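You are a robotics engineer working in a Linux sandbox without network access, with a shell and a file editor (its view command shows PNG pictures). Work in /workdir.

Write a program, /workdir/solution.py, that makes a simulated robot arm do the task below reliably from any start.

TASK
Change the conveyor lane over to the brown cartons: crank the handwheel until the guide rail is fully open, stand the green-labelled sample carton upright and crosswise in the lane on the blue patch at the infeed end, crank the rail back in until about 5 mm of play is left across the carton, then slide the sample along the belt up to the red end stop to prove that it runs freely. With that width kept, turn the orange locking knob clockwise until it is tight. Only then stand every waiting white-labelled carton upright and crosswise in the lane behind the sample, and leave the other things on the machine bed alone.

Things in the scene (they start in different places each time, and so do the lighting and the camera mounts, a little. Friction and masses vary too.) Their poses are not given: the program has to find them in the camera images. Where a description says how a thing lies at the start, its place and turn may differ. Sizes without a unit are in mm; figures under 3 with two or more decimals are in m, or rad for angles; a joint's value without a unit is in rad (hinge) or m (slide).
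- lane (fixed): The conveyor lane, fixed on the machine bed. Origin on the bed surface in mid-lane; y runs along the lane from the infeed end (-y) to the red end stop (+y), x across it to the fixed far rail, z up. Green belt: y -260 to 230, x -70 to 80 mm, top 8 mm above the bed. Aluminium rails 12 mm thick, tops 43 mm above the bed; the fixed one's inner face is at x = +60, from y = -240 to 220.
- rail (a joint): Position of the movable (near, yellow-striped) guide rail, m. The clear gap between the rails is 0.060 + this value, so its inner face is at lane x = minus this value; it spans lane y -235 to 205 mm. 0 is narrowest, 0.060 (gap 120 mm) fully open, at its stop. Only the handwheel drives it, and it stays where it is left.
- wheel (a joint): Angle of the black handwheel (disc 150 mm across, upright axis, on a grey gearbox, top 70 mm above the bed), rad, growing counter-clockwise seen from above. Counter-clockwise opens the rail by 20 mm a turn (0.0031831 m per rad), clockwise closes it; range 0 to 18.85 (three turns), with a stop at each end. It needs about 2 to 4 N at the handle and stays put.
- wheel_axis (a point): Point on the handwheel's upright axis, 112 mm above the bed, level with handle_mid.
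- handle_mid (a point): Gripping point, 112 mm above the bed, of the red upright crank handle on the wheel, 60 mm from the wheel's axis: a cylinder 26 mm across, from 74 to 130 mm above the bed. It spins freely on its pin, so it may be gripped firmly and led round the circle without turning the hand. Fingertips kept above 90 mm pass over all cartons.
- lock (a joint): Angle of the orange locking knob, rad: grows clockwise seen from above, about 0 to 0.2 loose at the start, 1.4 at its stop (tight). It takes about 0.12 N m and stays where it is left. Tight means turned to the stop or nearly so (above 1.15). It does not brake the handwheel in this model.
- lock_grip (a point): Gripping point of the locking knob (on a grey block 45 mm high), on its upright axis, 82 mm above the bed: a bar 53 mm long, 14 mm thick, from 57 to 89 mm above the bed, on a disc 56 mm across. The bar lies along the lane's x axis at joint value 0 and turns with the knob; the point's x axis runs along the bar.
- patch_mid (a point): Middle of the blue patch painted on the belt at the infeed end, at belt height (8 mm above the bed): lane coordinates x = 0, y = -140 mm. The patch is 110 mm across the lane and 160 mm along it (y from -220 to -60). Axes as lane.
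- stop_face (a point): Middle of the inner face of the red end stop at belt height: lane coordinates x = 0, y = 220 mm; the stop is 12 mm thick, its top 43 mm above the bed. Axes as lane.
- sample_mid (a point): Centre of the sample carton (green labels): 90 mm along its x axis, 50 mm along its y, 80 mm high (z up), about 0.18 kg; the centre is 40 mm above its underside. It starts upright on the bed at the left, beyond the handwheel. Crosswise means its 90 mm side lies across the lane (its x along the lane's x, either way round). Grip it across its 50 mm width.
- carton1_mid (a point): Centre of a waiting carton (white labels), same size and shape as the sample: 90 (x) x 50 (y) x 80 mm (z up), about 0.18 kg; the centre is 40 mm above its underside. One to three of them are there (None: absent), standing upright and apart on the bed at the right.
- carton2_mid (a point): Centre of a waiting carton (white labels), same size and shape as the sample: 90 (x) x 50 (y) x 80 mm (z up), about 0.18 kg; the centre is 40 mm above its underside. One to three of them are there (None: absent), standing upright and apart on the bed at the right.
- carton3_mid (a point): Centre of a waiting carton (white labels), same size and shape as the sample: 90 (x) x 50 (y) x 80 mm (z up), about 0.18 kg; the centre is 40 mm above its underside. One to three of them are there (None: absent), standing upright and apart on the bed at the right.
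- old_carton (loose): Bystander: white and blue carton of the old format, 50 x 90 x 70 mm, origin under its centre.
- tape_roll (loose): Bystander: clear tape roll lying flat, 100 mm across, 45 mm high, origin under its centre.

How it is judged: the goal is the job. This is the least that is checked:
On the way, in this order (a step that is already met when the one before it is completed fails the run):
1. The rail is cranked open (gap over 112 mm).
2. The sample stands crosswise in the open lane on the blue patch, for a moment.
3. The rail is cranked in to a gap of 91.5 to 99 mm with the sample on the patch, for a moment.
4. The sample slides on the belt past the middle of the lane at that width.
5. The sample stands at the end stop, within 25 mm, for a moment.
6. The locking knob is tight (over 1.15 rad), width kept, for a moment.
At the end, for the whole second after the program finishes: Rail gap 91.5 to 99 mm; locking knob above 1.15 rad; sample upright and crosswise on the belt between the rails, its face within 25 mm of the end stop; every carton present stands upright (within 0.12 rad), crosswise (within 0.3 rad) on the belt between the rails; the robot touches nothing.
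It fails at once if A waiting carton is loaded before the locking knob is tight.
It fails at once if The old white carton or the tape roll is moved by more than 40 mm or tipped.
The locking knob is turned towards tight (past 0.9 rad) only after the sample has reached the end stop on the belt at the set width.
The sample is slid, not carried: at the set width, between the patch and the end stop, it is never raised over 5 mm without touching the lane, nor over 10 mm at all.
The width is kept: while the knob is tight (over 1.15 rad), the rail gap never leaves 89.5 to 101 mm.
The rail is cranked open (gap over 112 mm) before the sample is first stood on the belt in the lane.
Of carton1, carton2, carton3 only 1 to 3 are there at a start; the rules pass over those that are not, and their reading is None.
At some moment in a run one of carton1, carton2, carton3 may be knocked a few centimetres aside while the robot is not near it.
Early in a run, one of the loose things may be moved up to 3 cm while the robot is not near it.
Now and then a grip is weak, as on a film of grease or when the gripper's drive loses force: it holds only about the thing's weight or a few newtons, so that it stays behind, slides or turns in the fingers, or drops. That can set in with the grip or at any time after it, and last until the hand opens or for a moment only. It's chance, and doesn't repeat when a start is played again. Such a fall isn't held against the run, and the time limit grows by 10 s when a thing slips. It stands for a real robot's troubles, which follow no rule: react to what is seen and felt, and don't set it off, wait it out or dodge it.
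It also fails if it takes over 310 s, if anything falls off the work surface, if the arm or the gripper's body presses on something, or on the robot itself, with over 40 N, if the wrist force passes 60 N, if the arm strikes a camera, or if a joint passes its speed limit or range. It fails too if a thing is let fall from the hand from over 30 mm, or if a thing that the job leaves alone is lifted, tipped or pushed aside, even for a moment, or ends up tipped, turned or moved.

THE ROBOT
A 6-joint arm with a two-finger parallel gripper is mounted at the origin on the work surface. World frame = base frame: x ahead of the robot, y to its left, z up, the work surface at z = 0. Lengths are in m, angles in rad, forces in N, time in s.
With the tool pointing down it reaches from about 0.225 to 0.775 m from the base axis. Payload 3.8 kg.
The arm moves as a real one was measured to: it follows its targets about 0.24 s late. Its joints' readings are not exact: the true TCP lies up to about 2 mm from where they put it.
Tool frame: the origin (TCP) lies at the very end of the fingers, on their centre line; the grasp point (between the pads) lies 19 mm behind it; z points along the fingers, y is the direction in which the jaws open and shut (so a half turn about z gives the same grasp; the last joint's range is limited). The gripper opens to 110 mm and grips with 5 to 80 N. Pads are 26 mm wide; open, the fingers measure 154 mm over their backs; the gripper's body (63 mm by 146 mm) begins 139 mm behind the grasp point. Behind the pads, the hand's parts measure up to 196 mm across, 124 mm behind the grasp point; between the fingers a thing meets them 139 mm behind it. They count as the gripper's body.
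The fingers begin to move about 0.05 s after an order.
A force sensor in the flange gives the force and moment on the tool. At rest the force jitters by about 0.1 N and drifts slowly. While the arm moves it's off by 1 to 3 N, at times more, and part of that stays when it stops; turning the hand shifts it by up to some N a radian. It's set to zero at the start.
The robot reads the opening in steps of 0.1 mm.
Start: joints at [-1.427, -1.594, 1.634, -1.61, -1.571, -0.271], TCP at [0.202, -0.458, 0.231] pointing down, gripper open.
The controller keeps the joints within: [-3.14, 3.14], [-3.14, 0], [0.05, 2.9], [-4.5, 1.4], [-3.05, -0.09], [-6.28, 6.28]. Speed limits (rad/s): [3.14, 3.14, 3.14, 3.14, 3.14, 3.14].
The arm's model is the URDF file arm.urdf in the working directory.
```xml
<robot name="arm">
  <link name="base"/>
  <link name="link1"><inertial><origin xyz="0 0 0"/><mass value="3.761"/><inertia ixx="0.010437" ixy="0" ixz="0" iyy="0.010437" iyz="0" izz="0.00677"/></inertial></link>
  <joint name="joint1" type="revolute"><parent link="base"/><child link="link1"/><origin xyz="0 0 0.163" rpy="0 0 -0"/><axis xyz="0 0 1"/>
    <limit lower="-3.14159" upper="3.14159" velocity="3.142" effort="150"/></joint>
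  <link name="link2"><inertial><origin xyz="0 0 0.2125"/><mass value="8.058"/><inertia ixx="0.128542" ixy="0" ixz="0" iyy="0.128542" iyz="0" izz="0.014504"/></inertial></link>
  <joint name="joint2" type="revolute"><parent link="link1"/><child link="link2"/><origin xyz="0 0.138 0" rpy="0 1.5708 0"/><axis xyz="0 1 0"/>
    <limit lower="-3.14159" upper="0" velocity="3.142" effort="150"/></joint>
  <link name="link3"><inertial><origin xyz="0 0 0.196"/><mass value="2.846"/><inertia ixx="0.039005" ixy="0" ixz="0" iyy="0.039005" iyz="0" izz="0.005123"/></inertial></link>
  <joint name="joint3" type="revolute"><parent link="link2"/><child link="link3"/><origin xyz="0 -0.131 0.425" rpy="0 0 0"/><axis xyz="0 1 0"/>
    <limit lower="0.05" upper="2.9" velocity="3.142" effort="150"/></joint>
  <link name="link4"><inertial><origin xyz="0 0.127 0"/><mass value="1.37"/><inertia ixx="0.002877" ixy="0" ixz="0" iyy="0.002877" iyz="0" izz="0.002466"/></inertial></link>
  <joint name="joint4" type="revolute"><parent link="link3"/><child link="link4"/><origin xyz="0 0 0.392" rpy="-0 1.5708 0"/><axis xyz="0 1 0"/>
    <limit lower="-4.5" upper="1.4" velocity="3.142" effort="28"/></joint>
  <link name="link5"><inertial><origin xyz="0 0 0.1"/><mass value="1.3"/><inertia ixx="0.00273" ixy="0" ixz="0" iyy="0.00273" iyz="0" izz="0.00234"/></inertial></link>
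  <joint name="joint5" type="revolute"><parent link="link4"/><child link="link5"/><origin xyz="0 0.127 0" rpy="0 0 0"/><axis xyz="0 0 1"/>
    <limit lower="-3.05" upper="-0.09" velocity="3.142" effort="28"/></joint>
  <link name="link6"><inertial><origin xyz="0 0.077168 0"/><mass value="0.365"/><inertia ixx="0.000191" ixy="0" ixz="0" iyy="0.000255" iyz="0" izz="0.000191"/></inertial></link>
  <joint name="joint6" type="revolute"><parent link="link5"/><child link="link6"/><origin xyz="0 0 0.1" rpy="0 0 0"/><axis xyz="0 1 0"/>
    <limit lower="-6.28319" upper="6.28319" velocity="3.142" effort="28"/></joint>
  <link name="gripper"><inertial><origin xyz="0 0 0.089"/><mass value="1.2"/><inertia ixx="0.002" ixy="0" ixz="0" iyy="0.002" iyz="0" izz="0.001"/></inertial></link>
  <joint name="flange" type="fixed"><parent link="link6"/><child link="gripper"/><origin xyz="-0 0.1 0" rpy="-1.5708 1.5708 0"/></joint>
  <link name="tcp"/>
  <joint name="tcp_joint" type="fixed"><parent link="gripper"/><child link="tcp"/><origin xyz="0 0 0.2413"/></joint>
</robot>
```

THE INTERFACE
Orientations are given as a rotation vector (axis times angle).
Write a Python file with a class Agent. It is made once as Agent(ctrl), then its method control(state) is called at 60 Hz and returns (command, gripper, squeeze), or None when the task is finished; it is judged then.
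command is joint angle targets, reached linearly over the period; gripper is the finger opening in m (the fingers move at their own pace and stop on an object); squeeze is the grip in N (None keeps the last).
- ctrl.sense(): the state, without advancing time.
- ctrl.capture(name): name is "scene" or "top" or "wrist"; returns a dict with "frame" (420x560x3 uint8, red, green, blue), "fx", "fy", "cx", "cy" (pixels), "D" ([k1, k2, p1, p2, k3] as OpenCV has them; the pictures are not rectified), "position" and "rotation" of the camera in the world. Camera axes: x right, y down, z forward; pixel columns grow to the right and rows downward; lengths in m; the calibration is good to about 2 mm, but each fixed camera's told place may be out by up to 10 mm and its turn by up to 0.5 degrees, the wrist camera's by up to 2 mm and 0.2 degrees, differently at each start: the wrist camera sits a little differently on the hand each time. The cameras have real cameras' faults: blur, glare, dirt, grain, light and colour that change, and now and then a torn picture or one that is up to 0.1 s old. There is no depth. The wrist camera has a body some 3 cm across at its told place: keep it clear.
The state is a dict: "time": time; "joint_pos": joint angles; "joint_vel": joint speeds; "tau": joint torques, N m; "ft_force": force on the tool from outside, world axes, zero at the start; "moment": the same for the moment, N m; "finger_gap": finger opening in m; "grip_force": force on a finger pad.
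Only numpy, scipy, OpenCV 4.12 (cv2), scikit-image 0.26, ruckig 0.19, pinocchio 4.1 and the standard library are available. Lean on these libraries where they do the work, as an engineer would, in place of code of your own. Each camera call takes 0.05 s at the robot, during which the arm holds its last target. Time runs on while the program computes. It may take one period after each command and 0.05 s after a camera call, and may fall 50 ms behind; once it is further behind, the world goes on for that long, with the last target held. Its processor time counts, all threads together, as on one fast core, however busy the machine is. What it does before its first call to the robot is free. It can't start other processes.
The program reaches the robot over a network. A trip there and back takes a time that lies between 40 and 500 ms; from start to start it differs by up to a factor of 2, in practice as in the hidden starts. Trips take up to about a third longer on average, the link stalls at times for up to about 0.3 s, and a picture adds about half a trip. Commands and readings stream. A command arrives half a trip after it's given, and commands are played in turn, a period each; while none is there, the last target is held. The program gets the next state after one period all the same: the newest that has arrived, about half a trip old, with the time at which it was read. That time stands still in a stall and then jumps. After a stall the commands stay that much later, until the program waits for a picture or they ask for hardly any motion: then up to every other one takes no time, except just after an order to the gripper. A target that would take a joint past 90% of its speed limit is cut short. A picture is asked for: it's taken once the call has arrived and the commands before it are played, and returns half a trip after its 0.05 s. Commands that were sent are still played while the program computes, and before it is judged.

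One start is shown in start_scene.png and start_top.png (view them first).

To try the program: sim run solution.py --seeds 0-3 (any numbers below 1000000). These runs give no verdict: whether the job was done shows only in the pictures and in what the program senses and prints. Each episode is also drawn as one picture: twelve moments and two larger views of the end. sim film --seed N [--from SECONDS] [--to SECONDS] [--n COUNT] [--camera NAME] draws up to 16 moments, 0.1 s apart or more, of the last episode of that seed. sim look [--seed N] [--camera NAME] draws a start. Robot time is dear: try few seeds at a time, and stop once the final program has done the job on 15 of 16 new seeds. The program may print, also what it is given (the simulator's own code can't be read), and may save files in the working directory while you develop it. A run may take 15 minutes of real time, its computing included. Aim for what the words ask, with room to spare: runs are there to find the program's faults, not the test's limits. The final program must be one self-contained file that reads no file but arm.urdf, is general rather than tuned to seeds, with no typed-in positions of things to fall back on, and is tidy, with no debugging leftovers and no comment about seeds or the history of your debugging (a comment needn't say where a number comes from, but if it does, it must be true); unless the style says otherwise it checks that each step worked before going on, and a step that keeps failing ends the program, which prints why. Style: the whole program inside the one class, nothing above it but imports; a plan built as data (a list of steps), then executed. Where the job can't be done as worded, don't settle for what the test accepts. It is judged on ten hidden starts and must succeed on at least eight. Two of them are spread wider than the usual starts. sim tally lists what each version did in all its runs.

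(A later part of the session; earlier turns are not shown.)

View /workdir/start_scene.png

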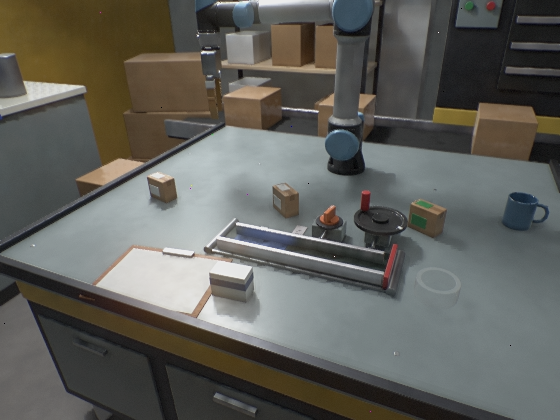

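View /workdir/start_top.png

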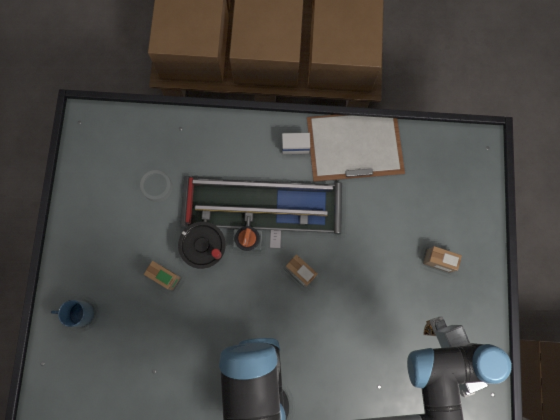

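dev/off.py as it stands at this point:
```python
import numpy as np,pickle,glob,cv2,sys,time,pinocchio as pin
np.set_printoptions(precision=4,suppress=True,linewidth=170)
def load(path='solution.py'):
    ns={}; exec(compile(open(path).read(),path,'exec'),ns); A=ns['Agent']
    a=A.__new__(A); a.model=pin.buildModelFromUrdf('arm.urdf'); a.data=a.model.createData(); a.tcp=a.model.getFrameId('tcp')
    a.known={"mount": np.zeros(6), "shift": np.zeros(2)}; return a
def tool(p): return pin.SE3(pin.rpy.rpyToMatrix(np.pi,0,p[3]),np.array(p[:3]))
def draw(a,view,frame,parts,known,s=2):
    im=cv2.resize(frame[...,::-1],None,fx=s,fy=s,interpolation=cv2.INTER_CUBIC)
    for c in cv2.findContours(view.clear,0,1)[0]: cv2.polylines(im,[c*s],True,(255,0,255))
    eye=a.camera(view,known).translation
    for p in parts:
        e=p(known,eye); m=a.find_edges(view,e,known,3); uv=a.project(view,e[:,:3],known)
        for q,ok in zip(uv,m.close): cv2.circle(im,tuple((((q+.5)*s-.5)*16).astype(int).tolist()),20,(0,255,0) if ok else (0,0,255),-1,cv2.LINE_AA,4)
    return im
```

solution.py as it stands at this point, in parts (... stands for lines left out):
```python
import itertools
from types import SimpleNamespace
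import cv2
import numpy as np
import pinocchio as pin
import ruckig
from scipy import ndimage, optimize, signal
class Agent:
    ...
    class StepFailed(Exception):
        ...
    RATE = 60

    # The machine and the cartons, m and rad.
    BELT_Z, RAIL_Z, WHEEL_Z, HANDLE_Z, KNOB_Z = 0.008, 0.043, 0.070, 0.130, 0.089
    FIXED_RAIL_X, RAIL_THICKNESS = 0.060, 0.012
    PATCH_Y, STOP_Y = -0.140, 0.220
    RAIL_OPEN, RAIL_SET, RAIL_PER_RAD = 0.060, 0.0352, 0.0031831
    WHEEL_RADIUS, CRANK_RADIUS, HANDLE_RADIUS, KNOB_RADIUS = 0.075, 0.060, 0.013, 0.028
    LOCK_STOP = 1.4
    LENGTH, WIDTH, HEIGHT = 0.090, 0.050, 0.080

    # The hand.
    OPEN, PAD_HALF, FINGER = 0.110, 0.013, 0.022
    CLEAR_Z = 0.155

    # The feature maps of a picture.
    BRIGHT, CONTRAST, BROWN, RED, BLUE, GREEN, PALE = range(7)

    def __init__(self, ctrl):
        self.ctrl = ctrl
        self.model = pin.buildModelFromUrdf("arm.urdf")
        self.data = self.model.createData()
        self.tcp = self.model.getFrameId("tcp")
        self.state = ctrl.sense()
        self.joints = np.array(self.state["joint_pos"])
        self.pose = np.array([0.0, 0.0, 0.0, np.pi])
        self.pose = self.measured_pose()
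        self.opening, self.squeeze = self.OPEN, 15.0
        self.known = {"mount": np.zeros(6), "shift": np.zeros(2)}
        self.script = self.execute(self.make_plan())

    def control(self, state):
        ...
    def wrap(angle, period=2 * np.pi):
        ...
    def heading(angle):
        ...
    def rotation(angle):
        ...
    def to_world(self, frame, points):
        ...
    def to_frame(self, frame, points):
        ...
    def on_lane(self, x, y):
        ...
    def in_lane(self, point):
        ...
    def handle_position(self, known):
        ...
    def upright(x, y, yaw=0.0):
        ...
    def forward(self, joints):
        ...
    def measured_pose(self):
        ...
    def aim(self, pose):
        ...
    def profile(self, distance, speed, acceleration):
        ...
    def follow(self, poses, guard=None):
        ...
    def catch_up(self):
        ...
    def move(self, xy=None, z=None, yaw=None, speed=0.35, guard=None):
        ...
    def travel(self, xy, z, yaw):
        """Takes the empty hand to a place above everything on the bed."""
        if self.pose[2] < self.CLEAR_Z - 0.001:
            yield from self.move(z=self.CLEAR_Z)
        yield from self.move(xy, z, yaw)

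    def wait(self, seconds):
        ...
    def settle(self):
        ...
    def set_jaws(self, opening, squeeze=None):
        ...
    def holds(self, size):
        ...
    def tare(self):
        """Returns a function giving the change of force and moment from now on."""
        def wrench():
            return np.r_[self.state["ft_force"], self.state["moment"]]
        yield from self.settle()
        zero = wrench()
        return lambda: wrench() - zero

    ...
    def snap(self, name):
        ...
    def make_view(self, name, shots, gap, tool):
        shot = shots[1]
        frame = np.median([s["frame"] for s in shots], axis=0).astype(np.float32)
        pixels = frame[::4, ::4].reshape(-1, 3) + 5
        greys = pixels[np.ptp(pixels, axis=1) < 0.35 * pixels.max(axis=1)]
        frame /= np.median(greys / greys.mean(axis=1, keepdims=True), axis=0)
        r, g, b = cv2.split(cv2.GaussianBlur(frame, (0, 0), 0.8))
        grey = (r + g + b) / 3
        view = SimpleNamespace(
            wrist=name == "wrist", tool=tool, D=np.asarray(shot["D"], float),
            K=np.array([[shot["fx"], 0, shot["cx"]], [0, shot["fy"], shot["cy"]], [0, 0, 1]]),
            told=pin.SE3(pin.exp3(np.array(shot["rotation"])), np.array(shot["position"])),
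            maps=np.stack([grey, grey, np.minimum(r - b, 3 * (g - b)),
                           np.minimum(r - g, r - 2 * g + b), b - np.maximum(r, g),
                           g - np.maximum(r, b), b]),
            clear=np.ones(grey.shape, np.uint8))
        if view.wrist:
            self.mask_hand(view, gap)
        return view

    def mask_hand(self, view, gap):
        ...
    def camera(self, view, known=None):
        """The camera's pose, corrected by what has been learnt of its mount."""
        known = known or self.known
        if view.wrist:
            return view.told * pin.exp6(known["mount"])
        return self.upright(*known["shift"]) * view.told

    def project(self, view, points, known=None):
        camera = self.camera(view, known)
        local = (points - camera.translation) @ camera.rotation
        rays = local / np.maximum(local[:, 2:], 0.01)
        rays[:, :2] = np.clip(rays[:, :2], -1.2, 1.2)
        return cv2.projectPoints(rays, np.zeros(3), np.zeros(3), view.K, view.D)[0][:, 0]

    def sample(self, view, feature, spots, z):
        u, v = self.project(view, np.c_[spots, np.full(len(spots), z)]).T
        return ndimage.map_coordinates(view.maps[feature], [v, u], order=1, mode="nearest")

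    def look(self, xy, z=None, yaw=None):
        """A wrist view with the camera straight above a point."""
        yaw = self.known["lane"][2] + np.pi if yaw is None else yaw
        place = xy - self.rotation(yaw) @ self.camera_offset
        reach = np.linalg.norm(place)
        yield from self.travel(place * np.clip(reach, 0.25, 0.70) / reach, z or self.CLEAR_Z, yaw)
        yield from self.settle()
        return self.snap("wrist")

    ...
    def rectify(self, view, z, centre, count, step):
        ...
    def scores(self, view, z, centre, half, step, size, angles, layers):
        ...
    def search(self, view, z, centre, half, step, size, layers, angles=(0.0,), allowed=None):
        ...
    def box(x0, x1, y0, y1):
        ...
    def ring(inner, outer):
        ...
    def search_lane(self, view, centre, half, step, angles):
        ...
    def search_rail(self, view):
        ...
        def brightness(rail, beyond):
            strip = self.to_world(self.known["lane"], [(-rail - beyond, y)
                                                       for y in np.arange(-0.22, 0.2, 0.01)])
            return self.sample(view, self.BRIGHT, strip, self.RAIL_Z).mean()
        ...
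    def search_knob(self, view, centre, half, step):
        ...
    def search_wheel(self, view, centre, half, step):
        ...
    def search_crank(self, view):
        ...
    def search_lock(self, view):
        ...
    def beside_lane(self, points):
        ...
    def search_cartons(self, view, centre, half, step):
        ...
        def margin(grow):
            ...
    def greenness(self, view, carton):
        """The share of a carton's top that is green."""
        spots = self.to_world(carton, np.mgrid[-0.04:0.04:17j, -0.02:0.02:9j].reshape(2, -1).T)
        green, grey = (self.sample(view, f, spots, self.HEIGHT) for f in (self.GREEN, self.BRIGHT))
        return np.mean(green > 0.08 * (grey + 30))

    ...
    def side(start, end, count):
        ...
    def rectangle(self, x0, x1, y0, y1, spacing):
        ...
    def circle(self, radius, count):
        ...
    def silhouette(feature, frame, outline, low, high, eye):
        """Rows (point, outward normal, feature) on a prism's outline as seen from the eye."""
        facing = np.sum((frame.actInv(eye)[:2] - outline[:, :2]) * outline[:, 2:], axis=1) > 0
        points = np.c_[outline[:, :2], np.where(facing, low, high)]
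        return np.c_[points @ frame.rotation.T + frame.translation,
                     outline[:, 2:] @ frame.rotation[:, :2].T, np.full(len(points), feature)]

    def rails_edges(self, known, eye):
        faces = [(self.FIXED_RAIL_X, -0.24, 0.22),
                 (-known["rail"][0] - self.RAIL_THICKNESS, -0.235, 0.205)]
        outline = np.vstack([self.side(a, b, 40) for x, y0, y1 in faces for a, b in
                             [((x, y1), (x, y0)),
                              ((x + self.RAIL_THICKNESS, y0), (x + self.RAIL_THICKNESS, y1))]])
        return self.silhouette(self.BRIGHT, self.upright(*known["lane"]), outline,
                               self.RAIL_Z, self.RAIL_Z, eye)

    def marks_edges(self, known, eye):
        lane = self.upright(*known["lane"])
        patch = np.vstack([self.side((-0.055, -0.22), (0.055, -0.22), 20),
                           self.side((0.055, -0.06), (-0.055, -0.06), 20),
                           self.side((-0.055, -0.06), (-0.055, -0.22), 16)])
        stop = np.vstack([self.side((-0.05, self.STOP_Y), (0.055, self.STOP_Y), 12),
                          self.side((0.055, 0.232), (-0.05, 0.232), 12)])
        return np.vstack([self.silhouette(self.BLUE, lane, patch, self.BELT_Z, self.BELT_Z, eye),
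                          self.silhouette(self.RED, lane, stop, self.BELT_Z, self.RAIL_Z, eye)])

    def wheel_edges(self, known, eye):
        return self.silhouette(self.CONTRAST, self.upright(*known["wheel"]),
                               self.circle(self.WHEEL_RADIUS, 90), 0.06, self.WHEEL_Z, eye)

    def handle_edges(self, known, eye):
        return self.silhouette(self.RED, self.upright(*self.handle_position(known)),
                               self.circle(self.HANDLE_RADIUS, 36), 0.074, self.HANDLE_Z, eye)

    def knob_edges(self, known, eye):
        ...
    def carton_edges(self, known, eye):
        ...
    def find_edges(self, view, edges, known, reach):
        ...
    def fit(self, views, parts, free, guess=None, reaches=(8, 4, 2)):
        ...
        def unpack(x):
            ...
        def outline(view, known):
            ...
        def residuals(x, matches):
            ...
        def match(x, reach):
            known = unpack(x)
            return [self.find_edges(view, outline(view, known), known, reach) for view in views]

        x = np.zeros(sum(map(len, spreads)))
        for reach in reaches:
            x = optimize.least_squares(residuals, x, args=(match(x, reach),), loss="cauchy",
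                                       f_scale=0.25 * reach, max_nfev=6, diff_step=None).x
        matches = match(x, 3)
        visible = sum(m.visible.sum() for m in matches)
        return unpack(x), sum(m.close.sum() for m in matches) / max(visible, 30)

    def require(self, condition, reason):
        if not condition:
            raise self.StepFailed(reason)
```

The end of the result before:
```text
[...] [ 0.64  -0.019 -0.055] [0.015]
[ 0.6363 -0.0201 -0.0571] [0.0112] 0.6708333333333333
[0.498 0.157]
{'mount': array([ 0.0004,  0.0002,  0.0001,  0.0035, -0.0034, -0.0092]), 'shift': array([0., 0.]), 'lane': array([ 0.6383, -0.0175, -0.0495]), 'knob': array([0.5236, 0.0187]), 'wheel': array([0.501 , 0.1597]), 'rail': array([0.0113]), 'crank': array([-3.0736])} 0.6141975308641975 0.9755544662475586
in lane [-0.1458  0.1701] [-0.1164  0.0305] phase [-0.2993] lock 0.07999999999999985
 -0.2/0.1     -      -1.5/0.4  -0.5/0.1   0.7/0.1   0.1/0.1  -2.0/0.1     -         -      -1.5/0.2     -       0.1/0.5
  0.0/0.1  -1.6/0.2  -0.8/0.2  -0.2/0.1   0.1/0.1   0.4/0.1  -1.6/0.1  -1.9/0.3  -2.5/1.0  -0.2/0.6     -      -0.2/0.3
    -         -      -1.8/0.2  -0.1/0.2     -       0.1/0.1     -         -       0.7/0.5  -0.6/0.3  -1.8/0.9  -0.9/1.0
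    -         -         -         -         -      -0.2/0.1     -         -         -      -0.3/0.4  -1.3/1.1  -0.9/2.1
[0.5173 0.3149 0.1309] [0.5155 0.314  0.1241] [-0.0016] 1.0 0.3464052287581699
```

```bash
cd /workdir; cat > dev/t2.py <<'E'
from off import *
from scipy import optimize
import re
for f in sorted(glob.glob('data/p1*')):
    a=load(); sh,log=pickle.load(open(f,'rb')); K=a.known
    top=a.make_view('top',[sh[0]]*3,0,None)
    K['lane']=a.search_lane(top,(.5,0),.25,.005,np.arange(-.6,.61,.04)); 
    K['knob']=a.search_knob(top,K['lane'][:2],.3,.003); K['wheel']=a.search_wheel(top,K['lane'][:2],.3,.003)
    V=[a.make_view('wrist',[sh[i],sh[i+1],sh[i]],.11,tool(sh[i]['pose'])) for i in range(2,14,2)]
    K['lane']=a.search_lane(V[2],K['lane'][:2],.04,.002,K['lane'][2]+np.arange(-.06,.061,.015)); K['rail']=a.search_rail(V[2])
    L=[a.rails_edges,a.marks_edges]
    a.known,q=a.fit([V[2]],L,dict(lane=(.01,.01,.05),rail=.005)); K=a.known
    K['wheel']=a.search_wheel(V[4],K['wheel'],.02,.001);K['knob']=a.search_knob(V[4],K['knob'],.04,.001); K['crank']=a.search_crank(V[4])
    cuts=np.cumsum([0,40,40,40,40,20,20,16,12,12,90,36,48])
    grp=np.repeat([0,0,1,1,2,2,3,4,5,6,7,8],np.diff(cuts))
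    def allp(k,eye):
        e=np.vstack([p(k,eye) for p in L+[a.wheel_edges,a.handle_edges,a.knob_edges]]); e[:,:3]+=e[:,3:6]*k['bias'][grp][:,None]; return e
    proj=a.project
    def p2(view,pts,known=None):
        k=known or a.known; uv=proj(view,pts,known); c=view.K[:2,2]; r=(uv-c)/378
        return c+(uv-c)*(1+k['in'][0]+k['in'][1]*(r*r).sum(1,keepdims=True))+k['in'][2:]
    a.project=p2; K['in']=np.zeros(4); K['bias']=np.zeros(9)
    for intr in (1e-9,1):
        k,q=a.fit(V,[allp],{'lane':(.01,.01,.05),'rail':.005,'wheel':.005,'knob':.005,'crank':.1,'mount':[.003]*3+[.01]*3,'bias':.001,'in':intr*np.array([.01,.02,3,3])},reaches=(6,4,3,3,3,2,2))
        print(round(q,2),'mount',k['mount']*1e3,'in',k['in'],'bias',(k['bias']*1e3).round(1),a.wrap(k['crank']-k['lane'][2]-k['rail']/a.RAIL_PER_RAD))
E
python dev/t2.py
```

```text
0.71 mount [ 0.5362  0.3309  1.6749  7.1541  2.6155 -4.0465] in [0. 0. 0. 0.] bias [ 0.5  1.   1.1 -1.9 -1.  -0.8 -0.7 -1.1  1. ] [-0.2377]
0.72 mount [-0.121   0.6971 -0.3015 -1.8918 -4.0993 -5.8136] in [ 0.0035 -0.0058 -4.6204  3.6993] bias [ 0.4  1.   1.1 -2.  -1.3 -0.4 -0.5 -1.3  1. ] [-0.1897]
0.89 mount [-0.3997  0.7155  2.3767  4.7549  1.3981 -5.5711] in [0. 0. 0. 0.] bias [-0.7 -0.8  0.3 -2.8 -1.3 -0.3 -0.8 -1.3 -0.2] [0.0689]
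0.89 mount [-0.6297  0.827   2.3503  0.2411  0.3418 -5.8494] in [-0.0008 -0.002  -0.952   2.0461] bias [-0.7 -0.8  0.3 -2.9 -1.4 -0.1 -0.7 -1.2 -0.2] [0.0742]
0.8 mount [ 0.15    0.497   1.6244  5.7964 -0.1022 -3.8265] in [0. 0. 0. 0.] bias [-0.9 -0.9  0.4 -2.6 -1.3 -0.3 -0.7 -1.2 -0.4] [0.0882]
0.8 mount [-0.3142  0.3473  2.7418  4.185  -2.7446 -4.6873] in [-0.0026 -0.0028 -2.1579  0.3938] bias [-0.8 -0.9  0.4 -2.7 -1.5 -0.1 -0.7 -1.2 -0.4] [0.0845]
0.81 mount [ 0.6838  0.545   1.0782  4.6127 -0.7311 -7.1981] in [0. 0. 0. 0.] bias [-0.9 -0.7  0.3 -2.9 -1.4 -1.9 -0.7 -1.2 -0.4] [0.1022]
0.81 mount [ 0.6397  0.8072  0.5403 -1.3436 -1.7073 -7.1635] in [ 0.0011 -0.0036 -0.538   2.7706] bias [-0.9 -0.7  0.2 -3.1 -1.4 -1.9 -0.7 -1.1 -0.4] [0.1542]
```

```bash
cd /workdir; cat > dev/plan.txt <<'E'
    # ------------------------------------------------------------------ the plan

    def make_plan(self):
        """The job as a list of (what, step, tries). Each step looks, acts and checks."""
        return [
            ("find the machine", self.survey, 3),
            ("crank the rail fully open", self.open_rail, 4),
            ("stand the sample on the blue patch", self.place_sample, 4),
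            ("crank the rail in to 5 mm of play", self.set_width, 4),
            ("slide the sample to the end stop", self.slide_sample, 3),
            ("tighten the locking knob", self.tighten_lock, 4),
            ("find the waiting cartons", self.take_stock, 2),
            ("load a first carton", self.load_carton, 4),
            ("load a second carton, if there is one", self.load_carton, 4),
            ("load a third carton, if there is one", self.load_carton, 4),
            ("check the result", self.check_result, 2),
        ]

    def execute(self, plan):
        for what, step, tries in plan:
            for attempt in range(1, tries + 1):
                try:
                    yield from step()
                    break
                except self.StepFailed as reason:
                    print(f"{self.state['time']:.0f} s: {what}, try {attempt}: {reason}")
                    yield from self.withdraw()
            else:
                print(f"Stopped: could not {what} in {tries} tries.")
                return
        print(f"Changeover done, {len(self.loaded)} carton(s) loaded behind the sample.")

    def require(self, condition, reason):
        if not condition:
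            raise self.StepFailed(reason)

    # ------------------------------------------------------------------ steps

    def survey(self):
        """Finds everything roughly from the top camera, then exactly from the wrist camera.

        Seeing the machine with the hand turned both ways also calibrates the camera's mount.
        """
        known = self.known
        top = self.snap("top")
        rough = known["lane"] = self.search_lane(top, (0.5, 0.0), 0.3, 0.005,
                                                 np.arange(-0.7, 0.71, 0.035))
        known["knob"] = self.search_knob(top, rough[:2], 0.3, 0.003)
        known["wheel"] = self.search_wheel(top, rough[:2], 0.33, 0.003)
        cartons = [c for c in self.search_cartons(top, np.array([0.35, 0.0]), 0.75, 0.004)
                   if self.in_lane(c)[0] < 0.11]
        self.require(cartons, "no carton is seen")
        sample = max(cartons, key=lambda carton: self.greenness(top, carton))
        self.require(self.greenness(top, sample) > 0.05, "the sample is not seen")
        told = self.snap("wrist")
        self.camera_offset = self.to_frame(self.pose[[0, 1, 3]], told.told.translation[:2])

        views = [(yield from self.look(self.on_lane(0.02, -0.12))),
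                 (yield from self.look(self.on_lane(0.0, 0.0), z=0.27))]
        known["lane"] = self.search_lane(views[1], rough[:2], 0.05, 0.002,
                                         rough[2] + np.arange(-0.075, 0.076, 0.015))
        known["rail"] = self.search_rail(views[1])
        lane_parts = [self.rails_edges, self.marks_edges]
        lane_spreads = {"lane": (0.01, 0.01, 0.05), "rail": 0.005}
        known.update(self.fit(views[1:], lane_parts, lane_spreads)[0])

        def corrected(thing):
            return np.r_[self.on_lane(*self.to_frame(rough, thing[:2])), thing[2:]]
        self.sample = corrected(sample)
        self.waiting = [corrected(carton) for carton in cartons if carton is not sample]
        wheel, knob = corrected(known["wheel"]), corrected(known["knob"])

        views.append((yield from self.look(wheel)))
        known["wheel"] = self.search_wheel(views[2], wheel, 0.025, 0.001)
        known["knob"] = self.search_knob(views[2], knob, 0.025, 0.001)
        known["crank"] = self.search_crank(views[2])
        turned = known["lane"][2]
        views.append((yield from self.look((wheel + knob) / 2, yaw=turned)))
        views.append((yield from self.look(self.on_lane(-0.02, 0.0), z=0.2, yaw=turned)))
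        fitted, quality = self.fit(
            views, [*lane_parts, self.wheel_edges, self.handle_edges, self.knob_edges],
            {**lane_spreads, "wheel": 0.005, "knob": 0.005, "crank": 0.1,
             "mount": [0.003] * 3 + [0.008] * 3}, reaches=(10, 7, 5, 3, 2))
        self.require(quality > 0.45, "the machine's outline does not fit the pictures")
        known.update(fitted)

    def open_rail(self):
        yield from self.measure_crank()
        remaining = (self.RAIL_OPEN - self.known["rail"][0]) / self.RAIL_PER_RAD
        yield from self.grip_handle(remaining)
        yield from self.turn_wheel(max(remaining - 0.45, 0.0), 1.3)
        at_stop = yield from self.turn_wheel(0.95, 0.17, feel_for_stop=True)
        yield from self.withdraw()
        yield from self.measure_rail()
        gap = self.FIXED_RAIL_X + self.known["rail"][0]
        self.require(at_stop and gap > 0.118, f"the gap is {1000 * gap:.1f} mm, not at its stop")

    def place_sample(self):
        self.sample = yield from self.inspect(self.sample)
        if not self.stands_on_patch(self.sample):
            yield from self.pick(self.sample, self.waiting, depths=[0.030])
            try:
                yield from self.put_in_lane(0.008, self.PATCH_Y, self.waiting)
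            finally:
                self.sample = self.carried
            self.sample = yield from self.inspect(self.sample)
        self.require(self.stands_on_patch(self.sample), "the sample is not crosswise on the patch")

    def set_width(self):
        yield from self.measure_rail()
        if abs(self.known["rail"][0] - self.RAIL_SET) > 0.001:
            yield from self.measure_crank()
            turn = (self.RAIL_SET - self.known["rail"][0]) / self.RAIL_PER_RAD
            yield from self.grip_handle(turn)
            yield from self.turn_wheel(turn, 1.1)
            yield from self.withdraw()
            yield from self.measure_rail()
        play = self.FIXED_RAIL_X + self.known["rail"][0] - self.LENGTH
        self.require(abs(self.known["rail"][0] - self.RAIL_SET) <= 0.001,
                     f"the play is {1000 * play:.1f} mm")

    def slide_sample(self):
        """Pushes low down with the edges of both fingers, so that only the rails guide the sample."""
        self.sample = yield from self.inspect(self.sample)
        self.require(self.stands_in_lane(self.sample), "the sample is not crosswise in the lane")
        x, behind = self.lane_middle(), self.WIDTH / 2 + self.PAD_HALF
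        start, end = self.in_lane(self.sample)[1] - behind, self.STOP_Y - self.WIDTH / 2 - behind
        self.opening = 0.030
        yield from self.travel(self.on_lane(x, start - 0.012), self.CLEAR_Z,
                               self.known["lane"][2] + 1.5 * np.pi)
        yield from self.descend(self.BELT_Z + 0.009, "the fingers met something behind the sample")
        felt = yield from self.tare()
        along = self.heading(self.known["lane"][2] + np.pi / 2)
        jammed = yield from self.move(self.on_lane(x, end - 0.006), speed=0.055,
                                      guard=lambda: np.linalg.norm(felt()[:3]) > 15)
        if not jammed:
            felt = yield from self.tare()
            yield from self.move(self.on_lane(x, end + 0.002), speed=0.006,
                                 guard=lambda: -felt()[:2] @ along > 4)
        self.sample[:2] = self.pose[:2] + behind * along
        yield from self.move(self.pose[:2] - 0.008 * along)
        self.require(not jammed, "the sample does not run freely")
        self.sample = yield from self.inspect(self.sample)
        self.require(self.stands_at_stop(self.sample), "the sample is not at the end stop")

    def tighten_lock(self):
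        angle = yield from self.measure_lock()
        if angle < self.LOCK_STOP - 0.1:
            self.opening = 0.040
            yield from self.travel(self.known["knob"], self.CLEAR_Z,
                                   self.known["lane"][2] + np.pi - angle)
            yield from self.descend(0.064, "the fingers met the knob")
            yield from self.set_jaws(0.0, 25.0)
            self.require(self.holds(0.014), "the knob's bar is not between the fingers")
            tight = self.pose[3] - (self.LOCK_STOP - angle)
            felt = yield from self.tare()
            yield from self.move(yaw=tight + 0.08, speed=0.12, guard=lambda: felt()[5] > 0.6)
            felt = yield from self.tare()
            yield from self.move(yaw=tight - 0.15, speed=0.025, guard=lambda: felt()[5] > 0.25)
            yield from self.withdraw()
            angle = yield from self.measure_lock()
        self.require(angle >= self.LOCK_STOP - 0.1, f"the knob is at {angle:.2f} rad, not tight")

    def take_stock(self):
        """Looks over the lane and the bed at its right, and sorts the cartons by where they stand."""
        spots = [self.on_lane(0.0, -0.06), self.on_lane(-0.04, -0.36), self.on_lane(-0.2, -0.3)]
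        views, found = [], []
        for index, spot in enumerate(spots + [carton[:2] for carton in self.waiting]):
            if index < len(spots) or not any(self.in_plain_sight(view, spot) for view in views):
                views.append((yield from self.look(spot, z=0.3)))
                for guess in self.search_cartons(views[-1], spot, 0.33, 0.003):
                    found.append(self.fit_carton(views[-1], guess))
        cartons = []
        for carton, quality in sorted(found, key=lambda entry: -entry[1]):
            known_already = any(np.linalg.norm(carton[:2] - other[:2]) < 0.045
                                for other in [self.sample, *cartons])
            if quality > 0.5 and not known_already:
                cartons.append(carton)
        self.loaded = [carton for carton in cartons if self.stands_in_lane(carton)]
        self.waiting = [carton for carton in cartons if not self.stands_in_lane(carton)]
        self.count = max(self.count, len(cartons))
        self.stock_is_fresh = True
        self.require(self.count, "no waiting carton is seen")

    def load_carton(self):
        if not self.stock_is_fresh:
            yield from self.take_stock()
        if not self.waiting:
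            return
        self.stock_is_fresh, before = False, len(self.loaded)
        self.waiting.sort(key=lambda carton: np.linalg.norm(carton[:2] - self.on_lane(0, -0.15)))
        self.waiting[0] = yield from self.inspect(self.waiting[0])
        others = [self.sample, *self.loaded, *self.waiting[1:]]
        slot = self.free_slot()
        yield from self.pick(self.waiting[0], others, depths=[0.045, 0.030])
        try:
            yield from self.put_in_lane(self.lane_middle(), slot, others)
        finally:
            self.waiting[0] = self.carried
        yield from self.take_stock()
        self.require(len(self.loaded) > before, "the carton does not stand in the lane")

    def check_result(self):
        if not self.stock_is_fresh:
            yield from self.take_stock()
        self.stock_is_fresh = False
        self.require(not self.waiting and len(self.loaded) == self.count,
                     f"only {len(self.loaded)} of {self.count} cartons stand in the lane")
        self.sample = yield from self.inspect(self.sample)
        self.require(self.stands_at_stop(self.sample), "the sample has left the end stop")

    # ------------------------------------------------------------------ wheel and knob

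    def measure_rail(self):
        view = yield from self.look(self.on_lane(0.0, 0.03))
        fitted, quality = self.fit([view], [self.rails_edges],
                                   {"lane": (0.001, 0.0001, 0.002), "rail": 0.005},
                                   {"rail": self.search_rail(view)}, reaches=(5, 3, 2))
        self.require(quality > 0.35, "the rails are not seen clearly")
        self.known["rail"] = fitted["rail"]

    def measure_crank(self):
        view = yield from self.look(self.known["wheel"])
        fitted, _ = self.fit([view], [self.wheel_edges, self.handle_edges],
                             {"wheel": 0.0003, "crank": 0.1}, {"crank": self.search_crank(view)},
                             reaches=(5, 3, 2))
        self.known.update(wheel=fitted["wheel"], crank=fitted["crank"])

    def measure_lock(self):
        view = yield from self.look(self.known["knob"])
        fitted, _ = self.fit([view], [self.knob_edges], {"knob": 0.001}, reaches=(4, 2))
        self.known["knob"] = fitted["knob"]
        return self.search_lock(view)

    def grip_handle(self, turn):
        """Grips the handle so that the pads will push it squarely at the end of the turn."""
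        yaw = self.nearest_yaw(self.known["crank"][0] + turn)
        self.opening = 0.055
        yield from self.travel(self.handle_position(self.known), self.CLEAR_Z, yaw)
        yield from self.descend(0.095, "the fingers met the handle")
        yield from self.set_jaws(0.0, 15.0)
        self.require(self.holds(2 * self.HANDLE_RADIUS), "the handle is not between the fingers")

    def turn_wheel(self, turn, speed, feel_for_stop=False):
        """Leads the handle round the wheel's axis. True if the wheel's stop was felt."""
        start, grip = self.known["crank"][0], self.pose.copy()
        axis = grip[:2] - self.CRANK_RADIUS * self.heading(start)
        felt = yield from self.tare()

        def circle():
            for angle, rate in self.profile(turn, speed, 2.0):
                radius = self.CRANK_RADIUS * (1 + self.CIRCLE_SHRINK * rate ** 2)
                yield np.r_[axis + radius * self.heading(start + angle), grip[2:]]

        def stop_felt():
            arm = self.measured_pose()[:2] - axis
            return feel_for_stop and felt()[:2] @ [arm[1], -arm[0]] / self.CRANK_RADIUS > 9

        def slipped():
            return self.state["finger_gap"] < 2 * self.HANDLE_RADIUS - 0.004

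        stop = []
        def guard():
            stop.append(stop_felt())
            return stop[-1] or slipped() or np.linalg.norm(felt()[:3]) > 30

        stopped = yield from self.follow(circle(), guard)
        turned = turn
        if stopped:
            turned = self.wrap(np.arctan2(*(self.pose[:2] - axis)[::-1]) - start)
        self.known["crank"] = np.array([start + turned])
        self.require(not slipped(), "the handle slipped out of the fingers")
        self.require(stop[-1] or not stopped, "the handle resists")
        return stop[-1]

    # ------------------------------------------------------------------ cartons

    def lane_middle(self):
        return (self.FIXED_RAIL_X - self.known["rail"][0]) / 2

    def stands_in_lane(self, carton):
        x, y = self.in_lane(carton)
        play = self.FIXED_RAIL_X + self.known["rail"][0] - self.LENGTH
        return (abs(x - self.lane_middle()) < play / 2 + 0.004 and -0.215 < y < self.STOP_Y
                and abs(self.wrap(carton[2] - self.known["lane"][2], np.pi)) < 0.15)

    def stands_on_patch(self, carton):
        return self.stands_in_lane(carton) and abs(self.in_lane(carton)[1] - self.PATCH_Y) < 0.03

    def stands_at_stop(self, carton):
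        face = self.in_lane(carton)[1] + self.WIDTH / 2
        return self.stands_in_lane(carton) and self.STOP_Y - face < 0.01

    def free_slot(self):
        """A place along the lane, near the infeed end, that leaves room for the cartons to come."""
        taken = [self.in_lane(carton)[1] for carton in [self.sample, *self.loaded]]
        wanted = -0.17 + 0.105 * (len(self.waiting) - 1)
        free = [y for y in np.arange(-0.18, 0.11, 0.005) if all(abs(y - t) > 0.095 for t in taken)]
        self.require(free, "there is no room left in the lane")
        return min(free, key=lambda y: abs(y - wanted))

    def nearest_yaw(self, direction):
        """Of the two hand yaws along a direction, the one with the camera facing away from the base."""
        usual = self.known["lane"][2] + np.pi
        return usual + self.wrap(direction - usual, np.pi)

    def support(self, carton):
        """The height that a carton at this place stands on."""
        x, y = self.in_lane(carton)
        return self.BELT_Z if -0.07 < x < 0.08 and -0.26 < y < 0.23 else 0.0

    def in_plain_sight(self, view, spot):
        around = spot + self.circle(0.08, 12)[:, :2]
        u, v = self.project(view, np.c_[around, np.full(12, self.HEIGHT)]).T
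        return ndimage.map_coordinates(view.clear, [v, u], order=0).all()

    def fit_carton(self, view, guess):
        fitted, quality = self.fit(
            [view], [self.carton_edges], {"carton": (0.01, 0.01, 0.2), "base": 0.001},
            {"carton": guess, "base": np.array([self.support(guess)]), "pitch": np.zeros(1)},
            reaches=(10, 6, 3, 2))
        return fitted["carton"], quality

    def inspect(self, carton):
        """The exact pose of the upright carton near a given one, seen from straight above."""
        for _ in range(4):
            self.opening = self.OPEN
            yaw = self.nearest_yaw(carton[2])
            view = yield from self.look(carton[:2], yaw=yaw)
            guesses = self.search_cartons(view, carton[:2], 0.08, 0.002)
            self.require(guesses, "the carton is not where it was last seen")
            guess = min(guesses, key=lambda g: np.linalg.norm(g[:2] - carton[:2]))
            found, quality = self.fit_carton(view, guess)
            centred = np.linalg.norm(found[:2] - carton[:2]) < 0.012
            carton = found
            if centred and quality > 0.6 and abs(self.wrap(found[2] - yaw, np.pi)) < 0.35:
                return carton
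        raise self.StepFailed("the outline seen is not that of an upright carton")

    def obstacles(self, cartons):
        """What stands on the bed, as rounded boxes: (frame, half sizes, rounding, height)."""
        def post(centre, radius, height):
            return np.r_[centre, 0.0], (0.0, 0.0), radius, height
        known = self.known
        return [(known["lane"], (0.085, 0.275), 0.0, self.RAIL_Z),
                post(known["wheel"], self.WHEEL_RADIUS, self.WHEEL_Z),
                post(self.handle_position(known), self.HANDLE_RADIUS + 0.012, self.HANDLE_Z),
                post(known["knob"], self.KNOB_RADIUS + 0.002, self.KNOB_Z),
                (np.r_[known["knob"], known["lane"][2]], (0.04, 0.045), 0.0, 0.046),
                *[(carton, (self.LENGTH / 2, self.WIDTH / 2), 0.0,
                   self.support(carton) + self.HEIGHT) for carton in cartons]]

    def clearance(self, points, obstacle):
        frame, half, rounding, _ = obstacle
        outside = np.maximum(abs(self.to_frame(frame, points)) - half, 0)
        return np.linalg.norm(outside, axis=-1).min() - rounding

    def choose_grip(self, carton, others, depths):
        """(height of the fingertips, shift along the carton, opening) with room for the fingers."""
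        top = self.support(carton) + self.HEIGHT

        def room(grip):
            z, shift, opening = grip
            half = opening / 2 + self.FINGER
            hand = self.rectangle(shift - self.PAD_HALF, shift + self.PAD_HALF, -half, half, 0.004)
            points = self.to_world(carton, hand[:, :2])
            return min(0.004, *(self.clearance(points, obstacle)
                                for obstacle in self.obstacles(others) if obstacle[3] > z - 0.003))
        return max(((top - depth, shift, opening) for shift in (0, 0.01, -0.01, 0.02, -0.02)
                    for depth in depths for opening in (0.068, 0.058)), key=room)

    def pick(self, carton, others, depths):
        carton = np.r_[carton[:2], self.nearest_yaw(carton[2])]
        z, shift, self.opening = self.choose_grip(carton, others, depths)
        yield from self.travel(self.to_world(carton, [shift, 0.0]), self.CLEAR_Z, carton[2])
        yield from self.descend(z, "the fingers met something beside the carton",
                                slow_from=self.support(carton) + self.HEIGHT + 0.008)
        yield from self.set_jaws(0.0, 15.0)
        self.require(self.holds(self.WIDTH), "the carton is not between the fingers")
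        self.hang = np.array([-shift, z - self.support(carton)])
        self.carried = carton

    def route(self, goal, others):
        """The lowest, then shortest, way of the carried carton: its waypoints and underside height."""
        start, obstacles = self.pose[[0, 1, 3]], self.obstacles(others)
        outline = self.rectangle(-0.045, 0.045, -0.03, 0.03, 0.015)[:, :2] + [self.hang[0], 0]

        def height(a, b):
            frames = np.linspace(a, b, 2 + int(np.linalg.norm((b - a) * [1, 1, 0.05]) / 0.015))
            points = np.vstack([self.to_world(frame, outline) for frame in frames])
            return max([self.RAIL_Z, *(o[3] for o in obstacles if self.clearance(points, o) < 0.012)])

        def cost(way):
            legs = list(itertools.pairwise([start, *way]))
            return (max(height(a, b) for a, b in legs),
                    sum(np.linalg.norm(b[:2] - a[:2]) for a, b in legs))
        vias = [np.r_[self.on_lane(x, y), yaw] for x in (-0.12, 0.01) for yaw in (start[2], goal[2])
                for y in (-0.35, -0.28, -0.2, -0.12, 0.26, 0.33)]
        way = min([[goal], *([via, goal] for via in vias)], key=cost)
        return way, cost(way)[0] + 0.016

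    def put_in_lane(self, x, y, others):
        """Carries the gripped carton to lane position (x, y) and stands it crosswise on the belt."""
        def dropped():
            return not self.holds(self.WIDTH)

        def carry(xy=None, z=None, yaw=None, speed=0.15):
            lost = yield from self.move(xy, z, yaw, speed, dropped)
            self.carried = self.pose[[0, 1, 3]]
            self.require(not lost, "the carton slipped out of the fingers")

        yaw = self.known["lane"][2] + np.pi
        way, height = self.route(np.r_[self.on_lane(x + self.hang[0], y), yaw], others)
        yield from carry(z=height + self.hang[1])
        yield from self.settle()
        self.see_carried(self.snap("wrist"))
        for point in way:
            yield from carry(point[:2], yaw=point[2])
        yield from carry(z=self.RAIL_Z + 0.012 + self.hang[1])
        yield from self.settle()
        self.see_carried(self.snap("wrist"))
        felt = yield from self.tare()
        blocked = yield from self.move(z=self.RAIL_Z - 0.008 + self.hang[1], speed=0.02,
                                       guard=lambda: felt()[2] > 4)
        self.require(not blocked, "the carton met a rail")
        blocked = yield from self.move(z=self.BELT_Z + 0.005 + self.hang[1], speed=0.04,
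                                       guard=lambda: felt()[2] > 6)
        self.require(not blocked, "the carton met a rail")
        yield from self.move(z=self.BELT_Z - 0.003 + self.hang[1], speed=0.008,
                             guard=lambda: felt()[2] > 3)
        yield from self.withdraw()

    def see_carried(self, view):
        pass

    def descend(self, z, complaint, slow_from=None):
        """Lowers the open fingers round a thing, feeling for anything in their way."""
        yield from self.set_jaws(self.opening)
        if slow_from:
            yield from self.move(z=slow_from)
        felt = yield from self.tare()
        blocked = yield from self.move(z=z, speed=0.06, guard=lambda: felt()[2] > 7)
        self.require(not blocked, complaint)

    def withdraw(self):
        """Lets go of whatever is gripped and rises clear of everything."""
        self.aim(self.measured_pose())
        if self.opening == 0.0:
            yield from self.set_jaws(min(max(self.state["finger_gap"] + 0.014, 0.04), self.OPEN))
        yield from self.move(z=max(self.pose[2], self.CLEAR_Z))

E
python - <<'E'
s=open('solution.py').read()
s=s.replace('''
    def require(self, condition, reason):
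        if not condition:
            raise self.StepFailed(reason)
''','')
s=s.replace('#PLAN\n',open('dev/plan.txt').read())
s=s.replace('''        known = known or self.known
        if view.wrist:
            return view.told * pin.exp6(known["mount"])
        return self.upright(*known["shift"]) * view.told
''','''        return view.told * pin.exp6((known or self.known)["mount"]) if view.wrist else view.told
''')
s=s.replace('''        self.known = {"mount": np.zeros(6), "shift": np.zeros(2)}
''','''        self.known = {"mount": np.zeros(6)}
        self.sample, self.waiting, self.loaded, self.count = None, [], [], 0
''')
s=s.replace("    def sample(self,","    def read(self,").replace("self.sample(view","self.read(view")
s=s.replace('''    CLEAR_Z = 0.155
''','''    CLEAR_Z = 0.155
    CIRCLE_SHRINK = 0.0093  # share by which the arm's lag shrinks a circle, per (rad/s)^2
''')
s=s.replace("    LOCK_STOP = 1.4\n","    LOCK_STOP = 1.4\n    BEVEL = 0.0008  # rounded edges make a top face look this much smaller all round\n")
s=s.replace("g - np.maximum(r, b), b]","g - np.maximum(r, b), np.minimum(np.minimum(r, g), b)]")
a=s.index('    def rails_edges'); b=s.index('    def marks_edges')
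s=s[:a]+'''    def rails_edges(self, known, eye):
        half, sides = self.RAIL_THICKNESS / 2, []
        for middle in (self.FIXED_RAIL_X + half, -known["rail"][0] - half):
            near, far = middle - half + self.BEVEL, middle + half - self.BEVEL
            sides += [self.side((near, 0.22), (near, -0.25), 40),
                      self.side((far, -0.25), (far, 0.22), 40)]
        return self.silhouette(self.PALE, self.upright(*known["lane"]), np.vstack(sides),
                               self.RAIL_Z, self.RAIL_Z, eye)

'''+s[b:]
s=s.replace(''',
                           self.side((-0.055, -0.06), (-0.055, -0.22), 16)])''','])')
s=s.replace('''        stop = np.vstack([self.side((-0.05, self.STOP_Y), (0.055, self.STOP_Y), 12),
                          self.side((0.055, 0.232), (-0.05, 0.232), 12)])''','''        inner, outer = self.STOP_Y + self.BEVEL, self.STOP_Y + 0.012 - self.BEVEL
        stop = np.vstack([self.side((-0.05, inner), (0.055, inner), 12),
                          self.side((0.055, outer), (-0.05, outer), 12)])''')
s=s.replace("self.circle(self.WHEEL_RADIUS, 90), 0.06, self.WHEEL_Z, eye)","self.circle(self.WHEEL_RADIUS - self.BEVEL, 90),\n                               0.06, self.WHEEL_Z, eye)")
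s=s.replace("self.circle(self.HANDLE_RADIUS, 36), 0.074, self.HANDLE_Z, eye)","self.circle(self.HANDLE_RADIUS - self.BEVEL, 36),\n                               0.074, self.HANDLE_Z, eye)")
s=s.replace(", diff_step=None","")
s=s.replace('''        place = xy - self.rotation(yaw)''','''        self.opening = self.OPEN
        place = xy - self.rotation(yaw)''').replace('''            self.opening = self.OPEN
            yaw = self.nearest_yaw(carton[2])''','''            yaw = self.nearest_yaw(carton[2])''')
s=s.replace('''        yield from self.settle()
        return self.snap("wrist")''','''        yield from self.set_jaws(self.OPEN)
        yield from self.settle()
        return self.snap("wrist")''').replace('''        self.opening = self.OPEN
        place = xy''','''        if self.pose[2] < self.CLEAR_Z - 0.001:
            yield from self.move(z=self.CLEAR_Z)
        self.opening = self.OPEN
        place = xy''')
open('solution.py','w').write(s)
E
cat > dev/wrap.txt <<'E'

import pickle as _pk, time as _tm, traceback as _tb
_Base = Agent
class Agent(_Base):
    def __init__(s, ctrl):
        np.set_printoptions(precision=4, suppress=True, linewidth=200)
        s._v=[]; s._log=[]; s._ev=[]; s._id='%d'%(_tm.time()*1000%1e9)
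        super().__init__(ctrl)
    def note(s,*a):
        s._ev.append((s.state['time'],len(s._log),' '.join(map(str,a))))
    def make_plan(s):
        def w(what,f):
            def g():
                s.note('STEP',what); yield from f()
            return g
        return [(a,w(a,f),n) for a,f,n in super().make_plan()]
    def require(s,c,r):
        if not c: s.note('FAIL',r)
        super().require(c,r)
    def make_view(s,name,shots,gap,tool):
        v=super().make_view(name,shots,gap,tool); v.i=len(s._v)
        c=dict(shots[1]); c['frame']=np.median([x['frame'] for x in shots],axis=0).astype(np.uint8)
        s._v.append(dict(name=name,shot=c,gap=gap,pose=s.pose.copy(),t=s.state['time'],known=dict(s.known),hang=getattr(s,'hang',None)))
        return v
    def fit(s,views,parts,free,*a,**k):
        r=super().fit(views,parts,free,*a,**k)
        s.note('fit',[v.i for v in views],'q=%.2f'%r[1],*['%s=%s'%(n,r[0][n]) for n in free]); return r
    def search_lock(s,v):
        r=super().search_lock(v); s.note('lock',v.i,r); return r
    def choose_grip(s,*a):
        r=super().choose_grip(*a); s.note('grip',r); return r
    def route(s,*a):
        r=super().route(*a); s.note('route',r); return r
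    def control(s,st):
        s._log.append(np.r_[st['time'],s.measured_pose(),s.pose,st['ft_force'],st['moment'],st['finger_gap'],st['grip_force'],s.opening])
        try: r=super().control(st)
        except Exception: print(_tb.format_exc()); r=None
        if r is None or (st['time']>300 and len(s._log)%120==0) or len(s._log)%1200==0 or (np.linalg.norm(st['ft_force'])>48):
            _pk.dump((s._v,np.array(s._log),s._ev),open('data/r_%s.pkl'%s._id,'wb'))
        if len(s._log)==1: print('id',s._id)
        return r
E
cat > dev/go.sh <<'E'
cat solution.py dev/wrap.txt > dev/logged.py; sim run dev/logged.py --seeds $1
E
cat > dev/ev.py <<'E'
import pickle,sys
v,l,e=pickle.load(open(f'data/r_{sys.argv[1]}.pkl','rb'))
for t,i,m in e: print('%6.1f'%t,m)
E
time bash dev/go.sh 0
```

```text
seed 0: ran (64.39 s, 2.06 s of it while the program computed)
  peaks (forces smoothed over 0.04 s; joint_speed as a share of its limit): {'wrist_N': 32.09, 'joint_speed': 0.53}
  printed:
    id 214530937
    36 s: crank the rail fully open, try 1: the handle resists
    45 s: crank the rail fully open, try 2: the handle resists
    53 s: crank the rail fully open, try 3: the handle resists
    62 s: crank the rail fully open, try 4: the handle resists
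    Stopped: could not crank the rail fully open in 4 tries.
seed 0 drawn, picture: /workdir/pics/film_6_0.png
1 run

real	0m57.690s
user	0m0.033s
sys	0m0.009s
```

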